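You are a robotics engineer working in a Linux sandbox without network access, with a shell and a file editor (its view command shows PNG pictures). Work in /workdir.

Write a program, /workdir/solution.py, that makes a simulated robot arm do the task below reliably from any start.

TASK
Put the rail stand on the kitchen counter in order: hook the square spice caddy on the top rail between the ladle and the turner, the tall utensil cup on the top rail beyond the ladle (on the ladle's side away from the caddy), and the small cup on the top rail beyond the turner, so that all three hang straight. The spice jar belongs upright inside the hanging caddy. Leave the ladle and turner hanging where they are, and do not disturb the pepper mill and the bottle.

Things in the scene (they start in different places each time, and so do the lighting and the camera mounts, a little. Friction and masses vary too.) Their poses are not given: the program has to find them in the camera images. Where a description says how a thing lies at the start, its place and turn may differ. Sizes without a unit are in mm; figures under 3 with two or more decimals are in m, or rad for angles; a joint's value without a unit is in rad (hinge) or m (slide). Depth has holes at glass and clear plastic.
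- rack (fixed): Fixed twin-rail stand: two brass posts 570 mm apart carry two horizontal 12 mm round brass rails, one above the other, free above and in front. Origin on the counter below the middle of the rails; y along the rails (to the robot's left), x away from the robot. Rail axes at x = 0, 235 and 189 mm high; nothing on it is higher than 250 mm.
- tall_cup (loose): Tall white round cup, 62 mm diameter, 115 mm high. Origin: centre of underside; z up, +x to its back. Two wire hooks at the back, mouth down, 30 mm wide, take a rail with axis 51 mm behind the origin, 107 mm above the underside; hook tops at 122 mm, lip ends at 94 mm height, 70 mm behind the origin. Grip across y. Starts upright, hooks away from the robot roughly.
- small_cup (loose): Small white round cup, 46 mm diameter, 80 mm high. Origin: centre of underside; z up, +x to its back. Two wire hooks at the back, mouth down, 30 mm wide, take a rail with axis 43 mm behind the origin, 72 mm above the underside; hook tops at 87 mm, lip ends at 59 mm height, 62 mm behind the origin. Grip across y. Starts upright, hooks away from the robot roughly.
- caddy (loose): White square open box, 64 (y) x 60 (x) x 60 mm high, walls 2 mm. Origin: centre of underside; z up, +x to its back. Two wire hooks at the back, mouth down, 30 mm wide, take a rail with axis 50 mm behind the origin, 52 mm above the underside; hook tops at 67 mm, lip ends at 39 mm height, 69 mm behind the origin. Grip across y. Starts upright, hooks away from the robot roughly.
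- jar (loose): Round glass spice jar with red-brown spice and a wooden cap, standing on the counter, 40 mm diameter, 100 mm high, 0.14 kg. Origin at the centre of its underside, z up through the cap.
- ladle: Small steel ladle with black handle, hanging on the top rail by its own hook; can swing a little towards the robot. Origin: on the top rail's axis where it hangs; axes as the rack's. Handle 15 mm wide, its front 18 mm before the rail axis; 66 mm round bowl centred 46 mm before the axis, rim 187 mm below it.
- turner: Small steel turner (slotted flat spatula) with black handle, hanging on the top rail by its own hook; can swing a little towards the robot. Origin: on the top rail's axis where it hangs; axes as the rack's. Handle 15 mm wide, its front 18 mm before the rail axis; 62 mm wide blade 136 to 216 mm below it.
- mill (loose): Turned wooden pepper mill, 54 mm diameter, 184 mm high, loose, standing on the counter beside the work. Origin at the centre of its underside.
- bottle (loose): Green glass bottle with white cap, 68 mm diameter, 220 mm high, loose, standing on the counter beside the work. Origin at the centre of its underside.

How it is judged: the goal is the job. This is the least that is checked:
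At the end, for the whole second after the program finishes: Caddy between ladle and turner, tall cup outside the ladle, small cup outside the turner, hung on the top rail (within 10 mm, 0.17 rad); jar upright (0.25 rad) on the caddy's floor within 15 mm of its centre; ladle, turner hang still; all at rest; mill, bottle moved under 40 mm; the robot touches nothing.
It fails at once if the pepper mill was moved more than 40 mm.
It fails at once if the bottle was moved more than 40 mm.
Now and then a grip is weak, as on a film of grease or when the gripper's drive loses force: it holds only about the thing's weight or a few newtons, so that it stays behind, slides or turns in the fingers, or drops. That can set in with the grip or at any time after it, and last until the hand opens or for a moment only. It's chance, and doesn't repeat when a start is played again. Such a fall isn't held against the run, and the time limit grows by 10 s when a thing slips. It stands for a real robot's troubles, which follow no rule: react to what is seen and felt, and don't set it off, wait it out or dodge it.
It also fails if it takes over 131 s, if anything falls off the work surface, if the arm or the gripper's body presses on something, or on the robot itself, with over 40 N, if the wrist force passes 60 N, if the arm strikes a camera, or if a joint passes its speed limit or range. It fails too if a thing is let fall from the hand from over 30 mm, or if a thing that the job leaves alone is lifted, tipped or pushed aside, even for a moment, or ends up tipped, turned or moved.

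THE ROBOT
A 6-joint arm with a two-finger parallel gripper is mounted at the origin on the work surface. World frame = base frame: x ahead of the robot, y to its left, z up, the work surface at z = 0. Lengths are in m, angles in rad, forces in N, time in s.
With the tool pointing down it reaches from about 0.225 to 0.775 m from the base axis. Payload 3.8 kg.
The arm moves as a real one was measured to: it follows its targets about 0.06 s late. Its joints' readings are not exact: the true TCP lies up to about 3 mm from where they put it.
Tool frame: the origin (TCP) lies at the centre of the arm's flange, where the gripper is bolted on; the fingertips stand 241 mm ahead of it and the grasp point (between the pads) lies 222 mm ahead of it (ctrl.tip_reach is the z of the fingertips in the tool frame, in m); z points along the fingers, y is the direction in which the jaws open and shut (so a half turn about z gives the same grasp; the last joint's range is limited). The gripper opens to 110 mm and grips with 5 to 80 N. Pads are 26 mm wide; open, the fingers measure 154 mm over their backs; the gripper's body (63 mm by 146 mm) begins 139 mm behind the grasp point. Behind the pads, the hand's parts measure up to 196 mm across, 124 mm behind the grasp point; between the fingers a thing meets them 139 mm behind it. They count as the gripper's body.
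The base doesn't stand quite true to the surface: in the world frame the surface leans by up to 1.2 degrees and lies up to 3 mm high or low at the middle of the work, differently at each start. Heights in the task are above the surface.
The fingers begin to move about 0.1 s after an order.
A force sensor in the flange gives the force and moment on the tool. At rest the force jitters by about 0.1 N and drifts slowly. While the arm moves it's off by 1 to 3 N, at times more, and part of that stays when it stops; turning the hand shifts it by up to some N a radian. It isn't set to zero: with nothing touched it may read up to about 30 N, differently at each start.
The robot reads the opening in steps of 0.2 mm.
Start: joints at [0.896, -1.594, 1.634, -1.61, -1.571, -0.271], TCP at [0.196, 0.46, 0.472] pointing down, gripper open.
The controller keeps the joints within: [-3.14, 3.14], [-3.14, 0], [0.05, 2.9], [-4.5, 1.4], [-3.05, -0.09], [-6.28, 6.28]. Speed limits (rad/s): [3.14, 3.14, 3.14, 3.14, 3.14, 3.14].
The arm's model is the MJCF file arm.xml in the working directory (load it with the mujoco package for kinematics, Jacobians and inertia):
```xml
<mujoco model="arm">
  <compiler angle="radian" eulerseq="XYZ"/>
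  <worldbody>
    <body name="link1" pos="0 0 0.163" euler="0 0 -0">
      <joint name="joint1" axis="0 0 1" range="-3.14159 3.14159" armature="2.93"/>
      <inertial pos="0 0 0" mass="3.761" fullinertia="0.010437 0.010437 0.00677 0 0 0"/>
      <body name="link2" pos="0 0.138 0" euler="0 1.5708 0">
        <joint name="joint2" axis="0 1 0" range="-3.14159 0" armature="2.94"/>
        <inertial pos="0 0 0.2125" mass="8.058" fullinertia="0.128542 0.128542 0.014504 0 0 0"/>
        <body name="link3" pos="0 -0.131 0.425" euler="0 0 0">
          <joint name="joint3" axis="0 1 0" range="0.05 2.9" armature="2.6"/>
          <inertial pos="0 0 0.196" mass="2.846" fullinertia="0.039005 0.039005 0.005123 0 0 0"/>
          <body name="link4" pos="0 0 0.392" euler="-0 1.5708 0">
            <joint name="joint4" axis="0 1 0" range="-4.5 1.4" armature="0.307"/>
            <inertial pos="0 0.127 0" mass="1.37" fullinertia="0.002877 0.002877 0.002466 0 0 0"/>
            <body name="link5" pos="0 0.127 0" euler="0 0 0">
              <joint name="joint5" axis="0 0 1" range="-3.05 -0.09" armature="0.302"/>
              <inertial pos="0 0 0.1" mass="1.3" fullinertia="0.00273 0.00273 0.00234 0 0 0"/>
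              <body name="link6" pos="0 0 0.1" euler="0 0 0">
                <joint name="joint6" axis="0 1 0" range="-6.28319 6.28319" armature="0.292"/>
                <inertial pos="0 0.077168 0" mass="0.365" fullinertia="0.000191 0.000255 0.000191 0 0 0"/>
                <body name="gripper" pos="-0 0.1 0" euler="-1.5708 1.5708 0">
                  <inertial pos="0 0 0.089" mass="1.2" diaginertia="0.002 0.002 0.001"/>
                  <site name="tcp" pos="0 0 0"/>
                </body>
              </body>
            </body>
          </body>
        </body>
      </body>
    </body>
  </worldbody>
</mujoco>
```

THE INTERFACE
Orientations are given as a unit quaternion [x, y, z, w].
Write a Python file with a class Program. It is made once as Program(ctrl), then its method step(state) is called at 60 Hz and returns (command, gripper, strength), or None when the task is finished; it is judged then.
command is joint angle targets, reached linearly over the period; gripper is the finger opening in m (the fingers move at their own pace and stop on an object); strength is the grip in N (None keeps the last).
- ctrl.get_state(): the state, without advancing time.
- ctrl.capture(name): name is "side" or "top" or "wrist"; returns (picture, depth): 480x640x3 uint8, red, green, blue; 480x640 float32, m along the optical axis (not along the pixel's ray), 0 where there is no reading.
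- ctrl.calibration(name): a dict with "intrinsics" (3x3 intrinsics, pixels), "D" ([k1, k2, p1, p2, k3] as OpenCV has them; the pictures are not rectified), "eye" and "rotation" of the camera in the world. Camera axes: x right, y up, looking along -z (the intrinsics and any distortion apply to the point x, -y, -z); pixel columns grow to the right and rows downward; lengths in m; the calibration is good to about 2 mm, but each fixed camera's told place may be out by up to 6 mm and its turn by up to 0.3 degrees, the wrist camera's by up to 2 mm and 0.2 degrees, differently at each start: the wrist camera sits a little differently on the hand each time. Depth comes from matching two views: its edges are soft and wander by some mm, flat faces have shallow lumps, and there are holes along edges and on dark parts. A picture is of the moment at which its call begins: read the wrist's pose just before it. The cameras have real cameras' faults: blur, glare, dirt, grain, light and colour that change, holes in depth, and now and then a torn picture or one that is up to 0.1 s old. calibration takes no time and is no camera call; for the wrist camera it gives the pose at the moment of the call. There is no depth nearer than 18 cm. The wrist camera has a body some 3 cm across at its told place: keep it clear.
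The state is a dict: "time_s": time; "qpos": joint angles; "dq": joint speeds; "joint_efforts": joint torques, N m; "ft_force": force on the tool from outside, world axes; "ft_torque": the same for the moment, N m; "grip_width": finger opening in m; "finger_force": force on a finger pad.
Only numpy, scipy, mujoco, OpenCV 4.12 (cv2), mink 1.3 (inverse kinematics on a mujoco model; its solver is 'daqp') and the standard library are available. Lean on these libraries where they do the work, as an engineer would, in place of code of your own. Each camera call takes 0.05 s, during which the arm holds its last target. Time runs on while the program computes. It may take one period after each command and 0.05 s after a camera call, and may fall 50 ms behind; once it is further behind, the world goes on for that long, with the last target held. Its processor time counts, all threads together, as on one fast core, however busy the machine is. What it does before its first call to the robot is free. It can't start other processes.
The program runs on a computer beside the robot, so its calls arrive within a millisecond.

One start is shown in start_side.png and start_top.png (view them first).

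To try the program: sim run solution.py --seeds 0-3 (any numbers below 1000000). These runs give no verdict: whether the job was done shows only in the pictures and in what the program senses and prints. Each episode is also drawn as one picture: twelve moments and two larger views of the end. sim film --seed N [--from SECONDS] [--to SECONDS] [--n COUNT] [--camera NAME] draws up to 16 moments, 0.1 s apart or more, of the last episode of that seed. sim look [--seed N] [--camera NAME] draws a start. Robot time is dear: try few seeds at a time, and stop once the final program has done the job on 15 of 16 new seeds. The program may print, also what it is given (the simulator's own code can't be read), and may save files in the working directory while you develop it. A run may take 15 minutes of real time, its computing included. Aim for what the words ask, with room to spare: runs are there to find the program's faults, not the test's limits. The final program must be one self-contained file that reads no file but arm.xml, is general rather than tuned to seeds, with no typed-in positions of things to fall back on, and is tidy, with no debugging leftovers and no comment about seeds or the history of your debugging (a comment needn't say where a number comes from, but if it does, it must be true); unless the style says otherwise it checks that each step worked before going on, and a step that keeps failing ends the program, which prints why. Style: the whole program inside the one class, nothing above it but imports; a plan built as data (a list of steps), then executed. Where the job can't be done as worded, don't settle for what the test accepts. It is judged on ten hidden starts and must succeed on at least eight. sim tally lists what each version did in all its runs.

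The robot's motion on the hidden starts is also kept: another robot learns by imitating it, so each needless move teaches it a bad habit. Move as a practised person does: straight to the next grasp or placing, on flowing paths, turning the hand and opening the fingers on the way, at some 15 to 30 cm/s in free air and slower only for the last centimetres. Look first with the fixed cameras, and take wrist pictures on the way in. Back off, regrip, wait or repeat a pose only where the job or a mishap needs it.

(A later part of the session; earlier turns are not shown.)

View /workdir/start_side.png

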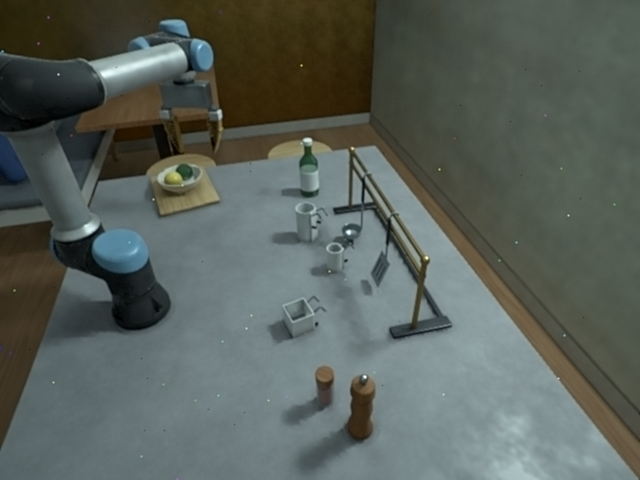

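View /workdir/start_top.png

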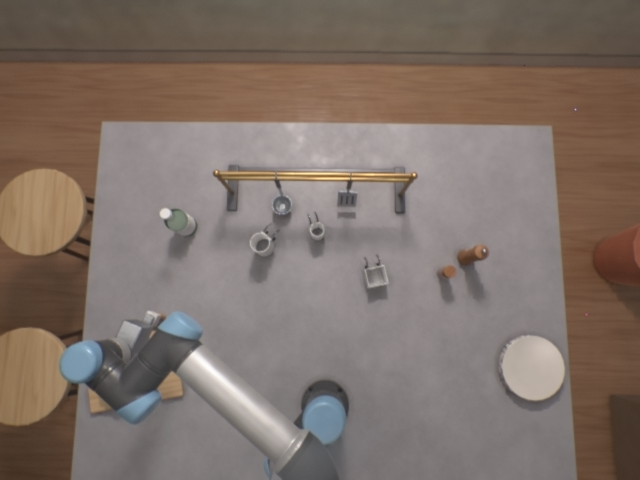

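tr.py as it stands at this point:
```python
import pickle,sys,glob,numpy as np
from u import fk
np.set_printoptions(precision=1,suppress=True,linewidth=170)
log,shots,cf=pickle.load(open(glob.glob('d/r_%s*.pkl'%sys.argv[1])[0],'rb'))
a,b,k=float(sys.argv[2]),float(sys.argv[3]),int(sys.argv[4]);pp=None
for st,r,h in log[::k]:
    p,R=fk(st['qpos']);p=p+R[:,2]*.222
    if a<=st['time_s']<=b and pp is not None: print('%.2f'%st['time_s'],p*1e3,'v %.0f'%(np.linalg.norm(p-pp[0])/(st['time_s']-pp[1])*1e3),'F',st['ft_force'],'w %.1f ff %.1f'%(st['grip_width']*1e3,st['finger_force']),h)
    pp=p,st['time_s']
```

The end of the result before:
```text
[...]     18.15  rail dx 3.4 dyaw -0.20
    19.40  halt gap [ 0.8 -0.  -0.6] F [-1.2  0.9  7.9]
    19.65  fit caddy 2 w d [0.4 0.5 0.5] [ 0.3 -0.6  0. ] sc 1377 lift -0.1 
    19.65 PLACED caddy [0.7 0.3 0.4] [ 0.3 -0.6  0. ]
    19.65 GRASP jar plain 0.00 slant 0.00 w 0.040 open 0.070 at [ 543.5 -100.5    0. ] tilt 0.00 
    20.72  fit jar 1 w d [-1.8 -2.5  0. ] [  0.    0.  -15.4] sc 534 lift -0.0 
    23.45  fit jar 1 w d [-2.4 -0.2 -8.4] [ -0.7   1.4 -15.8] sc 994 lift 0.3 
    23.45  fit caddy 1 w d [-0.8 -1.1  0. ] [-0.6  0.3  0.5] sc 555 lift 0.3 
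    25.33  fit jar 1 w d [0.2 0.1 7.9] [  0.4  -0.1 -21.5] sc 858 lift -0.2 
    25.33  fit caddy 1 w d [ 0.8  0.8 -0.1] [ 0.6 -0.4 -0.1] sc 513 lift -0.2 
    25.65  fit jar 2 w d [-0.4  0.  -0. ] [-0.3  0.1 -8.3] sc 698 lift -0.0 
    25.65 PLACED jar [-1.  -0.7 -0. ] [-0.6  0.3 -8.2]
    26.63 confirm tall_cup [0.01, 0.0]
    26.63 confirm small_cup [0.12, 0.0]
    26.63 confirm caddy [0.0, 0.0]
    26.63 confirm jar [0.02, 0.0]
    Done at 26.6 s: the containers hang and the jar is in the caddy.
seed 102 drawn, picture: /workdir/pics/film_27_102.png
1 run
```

```bash
cd /workdir; python tr.py 24218 21.3 25.5 3; sim film --seed 102 --from 21.8 --to 23.6 --n 12 --camera wrist; python - <<'E'
import pickle,glob,numpy as np
log,shots,cf=pickle.load(open(glob.glob('d/r_24218*')[0],'rb'));print(shots[-1][2]['caddy'][:3,3],cf[2])
E
```

```text
21.30 [ 541.5 -104.1   99.6] v 110 F [ 5.3 -3.2 -0.6] w 69.9 ff 0.0 None
21.35 [ 541.4 -104.    94.2] v 108 F [ 4.8 -3.3 -1.4] w 69.9 ff 0.0 None
21.40 [ 541.4 -103.9   89.3] v 99 F [ 4.9 -3.4 -1.4] w 69.9 ff 0.0 None
21.45 [ 541.3 -103.9   85.3] v 79 F [ 4.9 -2.6 -1. ] w 69.9 ff 0.0 None
21.50 [ 541.3 -103.8   82.7] v 52 F [ 5.  -2.8 -1.4] w 69.9 ff 0.0 None
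21.55 [ 541.3 -103.8   81.4] v 25 F [ 5.3 -2.7 -0.8] w 69.9 ff 0.0 None
21.60 [ 541.3 -103.8   81.1] v 7 F [ 5.6 -2.9 -0.6] w 68.5 ff 0.0 None
21.65 [ 541.4 -103.9   81.1] v 2 F [ 5.8 -3.1 -0.4] w 55.9 ff 0.0 None
21.70 [ 541.4 -103.9   81.2] v 1 F [ 6.  -1.3 -0.7] w 37.8 ff 15.4 None
21.75 [ 541.4 -103.9   81.2] v 0 F [ 5.5 -2.8 -1. ] w 37.4 ff 30.0 jar
21.80 [ 541.4 -103.9   81.2] v 1 F [ 5.8 -2.6 -1.5] w 37.4 ff 30.0 jar
21.85 [ 541.3 -103.8   81.4] v 5 F [ 5.3 -2.6 -2.3] w 37.4 ff 30.0 jar
21.90 [ 541.2 -103.8   82.6] v 24 F [ 5.3 -3.  -3.2] w 37.2 ff 19.6 jar
21.95 [ 541.1 -103.8   85.7] v 61 F [ 5.2 -2.9 -3.3] w 37.8 ff 14.1 jar
22.00 [ 541.  -103.8   91.4] v 115 F [ 5.1 -2.  -3.7] w 37.8 ff 13.5 jar
22.05 [ 541.  -103.9  100.1] v 174 F [ 5.4 -2.3 -4.9] w 37.8 ff 13.4 jar
22.10 [ 541.2 -104.1  111.4] v 227 F [ 4.4 -2.7 -2.2] w 37.8 ff 13.4 jar
22.15 [ 541.3 -104.3  124.6] v 263 F [ 5.1 -3.5 -2.2] w 37.8 ff 13.4 jar
22.20 [ 541.5 -104.5  138.6] v 280 F [ 4.7 -2.9 -2.8] w 37.8 ff 13.4 jar
22.25 [ 542.  -104.4  152.7] v 283 F [ 5.1 -3.6 -2.5] w 37.8 ff 13.4 jar
22.30 [ 543.1 -104.1  166.7] v 281 F [ 4.8 -4.1 -2.1] w 37.8 ff 13.4 jar
22.35 [ 545.  -103.4  180.6] v 280 F [ 4.5 -3.9 -2.6] w 37.8 ff 13.4 jar
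22.40 [ 547.8 -102.2  194.3] v 280 F [ 4.7 -3.9 -3.2] w 37.8 ff 13.4 jar
22.45 [ 551.2 -100.7  207.7] v 280 F [ 3.3 -3.5 -2.2] w 37.8 ff 13.4 jar
22.50 [555.2 -98.9 221. ] v 279 F [ 4.4 -4.2 -1.9] w 37.8 ff 13.4 jar
22.55 [559.5 -96.9 234.2] v 281 F [ 4.7 -3.7 -2.1] w 37.8 ff 13.4 jar
22.60 [564.2 -94.8 247.2] v 281 F [ 5.3 -2.4 -3. ] w 37.8 ff 13.4 jar
22.65 [569.1 -92.6 260.1] v 280 F [ 4.1 -2.1 -2.1] w 37.8 ff 13.4 jar
22.70 [574.3 -90.2 273. ] v 281 F [ 5.  -2.7 -3.3] w 37.8 ff 13.4 jar
22.75 [579.6 -87.8 285.7] v 281 F [ 4.7 -2.7 -1.3] w 37.8 ff 13.4 jar
22.80 [585.1 -85.2 298.3] v 280 F [ 5.3 -2.2 -1.5] w 37.8 ff 13.4 jar
22.85 [590.8 -82.6 310.9] v 280 F [ 3.7 -3.5 -2.8] w 37.8 ff 13.4 jar
22.90 [596.5 -80.  323.4] v 279 F [ 4.4 -3.5 -2.4] w 37.8 ff 13.4 jar
22.95 [602.2 -77.4 335.6] v 275 F [ 5.3 -2.4 -2. ] w 37.8 ff 13.4 jar
23.00 [607.7 -74.9 347.1] v 260 F [ 4.8 -2.5 -1.5] w 37.6 ff 13.4 jar
23.05 [612.8 -72.5 357.4] v 236 F [ 5.4 -3.1 -1.3] w 37.6 ff 13.4 jar
23.10 [617.4 -70.3 366.4] v 206 F [ 5.6 -2.4 -2. ] w 37.6 ff 13.4 jar
23.15 [621.6 -68.4 373.8] v 175 F [ 5.3 -3.7 -1.7] w 37.6 ff 13.4 jar
23.20 [625.3 -66.6 379.5] v 141 F [ 5.2 -2.7 -0.1] w 37.6 ff 13.4 jar
23.25 [628.5 -65.1 382.8] v 97 F [ 5.9 -2.8  0.1] w 37.6 ff 13.4 jar
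23.30 [630.9 -64.  383. ] v 52 F [ 6.2 -2.4  0.4] w 37.6 ff 13.4 jar
23.35 [632.1 -63.4 379.7] v 71 F [ 6.2 -3.  -0.7] w 37.6 ff 13.4 jar
23.40 [632.4 -63.1 374.6] v 102 F [ 5.4 -3.4 -1. ] w 37.6 ff 13.4 jar
23.45 [632.3 -63.  369.4] v 105 F [ 5.8 -3.1 -2.4] w 37.6 ff 13.4 jar
23.55 [632.1 -62.9 363.9] v 54 F [ 5.2 -3.5 -0. ] w 37.6 ff 13.4 jar
23.60 [632.3 -63.  361.6] v 47 F [ 5.1 -3.1 -1.3] w 37.6 ff 13.4 jar
23.65 [632.3 -63.1 358.2] v 66 F [ 5.4 -2.3 -2.1] w 37.6 ff 13.4 jar
23.70 [632.2 -63.2 354.8] v 69 F [ 5.  -3.  -1.8] w 37.6 ff 13.4 jar
23.75 [632.1 -63.3 351.3] v 70 F [ 4.7 -2.7 -2.1] w 37.6 ff 13.4 jar
23.80 [632.  -63.5 347.6] v 75 F [ 4.7 -3.5 -1.5] w 37.6 ff 13.4 jar
23.85 [631.9 -63.6 343.2] v 88 F [ 4.4 -3.6 -0.9] w 37.6 ff 13.4 jar
23.90 [631.9 -63.5 338.2] v 100 F [ 4.6 -3.3 -0.9] w 37.6 ff 13.4 jar
23.95 [631.9 -63.5 332.7] v 109 F [ 5.7 -3.5 -2.1] w 37.6 ff 13.4 jar
24.00 [631.9 -63.4 327.2] v 111 F [ 5.5 -3.7 -1.6] w 37.6 ff 13.4 jar
24.05 [632.  -63.3 321.6] v 111 F [ 5.1 -3.6 -2. ] w 37.6 ff 13.4 jar
24.10 [632.  -63.3 316.1] v 110 F [ 4.6 -3.3 -1.8] w 37.6 ff 13.4 jar
24.15 [632.  -63.2 310.6] v 110 F [ 5.1 -2.2 -1.6] w 37.6 ff 13.4 jar
24.20 [632.  -63.2 305.1] v 109 F [ 4.8 -3.1 -1.4] w 37.6 ff 13.4 jar
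24.25 [632.  -63.1 299.8] v 107 F [ 5.2 -2.5 -1. ] w 37.6 ff 13.4 jar
24.30 [631.9 -63.  295. ] v 96 F [ 5.  -2.3 -1.5] w 37.6 ff 13.4 jar
24.35 [631.9 -63.  291.2] v 75 F [ 5.3 -2.9 -2.7] w 37.6 ff 13.4 jar
24.40 [631.9 -63.  288.7] v 51 F [ 5.  -2.8 -2.3] w 37.6 ff 13.4 jar
24.45 [631.9 -63.  287. ] v 33 F [ 5.4 -2.8 -1.3] w 37.6 ff 13.4 jar
24.50 [631.9 -62.9 285.8] v 24 F [ 5.5 -2.9 -1.3] w 37.6 ff 13.4 jar
24.55 [632.  -63.  284.7] v 23 F [ 5.1 -3.2 -1.4] w 37.6 ff 13.4 jar
24.60 [632.  -62.9 283.5] v 24 F [ 5.  -3.4 -1.2] w 37.6 ff 13.4 jar
24.65 [632.  -62.9 282.2] v 25 F [ 5.5 -3.  -2. ] w 37.6 ff 13.4 jar
24.70 [632.  -62.9 281. ] v 25 F [ 5.6 -3.6 -1.8] w 37.6 ff 13.4 jar
24.75 [632.  -62.9 279.7] v 25 F [ 5.7 -3.2 -1.9] w 37.6 ff 13.4 jar
24.80 [632.  -62.9 278.5] v 25 F [ 5.7 -3.4 -1.6] w 37.6 ff 13.4 jar
24.85 [632.  -62.9 277.2] v 25 F [ 5.5 -3.3 -1.6] w 37.6 ff 13.4 jar
24.90 [632.  -62.9 276. ] v 25 F [ 4.5 -3.  -1.6] w 37.6 ff 13.4 jar
24.95 [632.  -62.8 274.7] v 25 F [ 4.5 -2.7  0.7] w 37.6 ff 13.4 jar
25.00 [632.1 -62.8 273.6] v 22 F [ 4.6 -2.2  0.8] w 37.6 ff 13.4 jar
25.05 [632.1 -62.8 272.5] v 23 F [ 4.6 -2.8  0.5] w 37.6 ff 13.4 jar
25.10 [632.1 -62.8 271.3] v 25 F [ 5.1 -2.1  1.2] w 37.6 ff 13.4 jar
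25.15 [632.1 -62.8 270. ] v 25 F [ 4.7 -2.3  0.5] w 37.8 ff 13.4 jar
25.20 [632.1 -62.8 268.8] v 24 F [ 5.5 -2.5  0.6] w 37.8 ff 13.4 jar
25.25 [632.1 -62.7 267.8] v 20 F [ 5.4 -2.6  0.3] w 37.8 ff 13.4 jar
25.30 [632.1 -62.7 267.2] v 13 F [ 5.1 -2.7  0.4] w 37.8 ff 13.4 jar
25.40 [632.1 -62.7 266.9] v 3 F [ 4.8 -2.6  0.7] w 37.8 ff 13.4 None
25.45 [632.1 -62.7 266.9] v 0 F [ 4.8 -2.4  0.1] w 37.8 ff 13.4 None
25.50 [632.1 -62.7 266.9] v 0 F [ 4.6 -2.8 -0.5] w 39.5 ff 1.5 None
picture: /workdir/pics/part_5_102.png
[ 0.63378477 -0.05875984  0.18269388] [ 0.00179861  0.01093254  0.99993862 -0.00367691]
```

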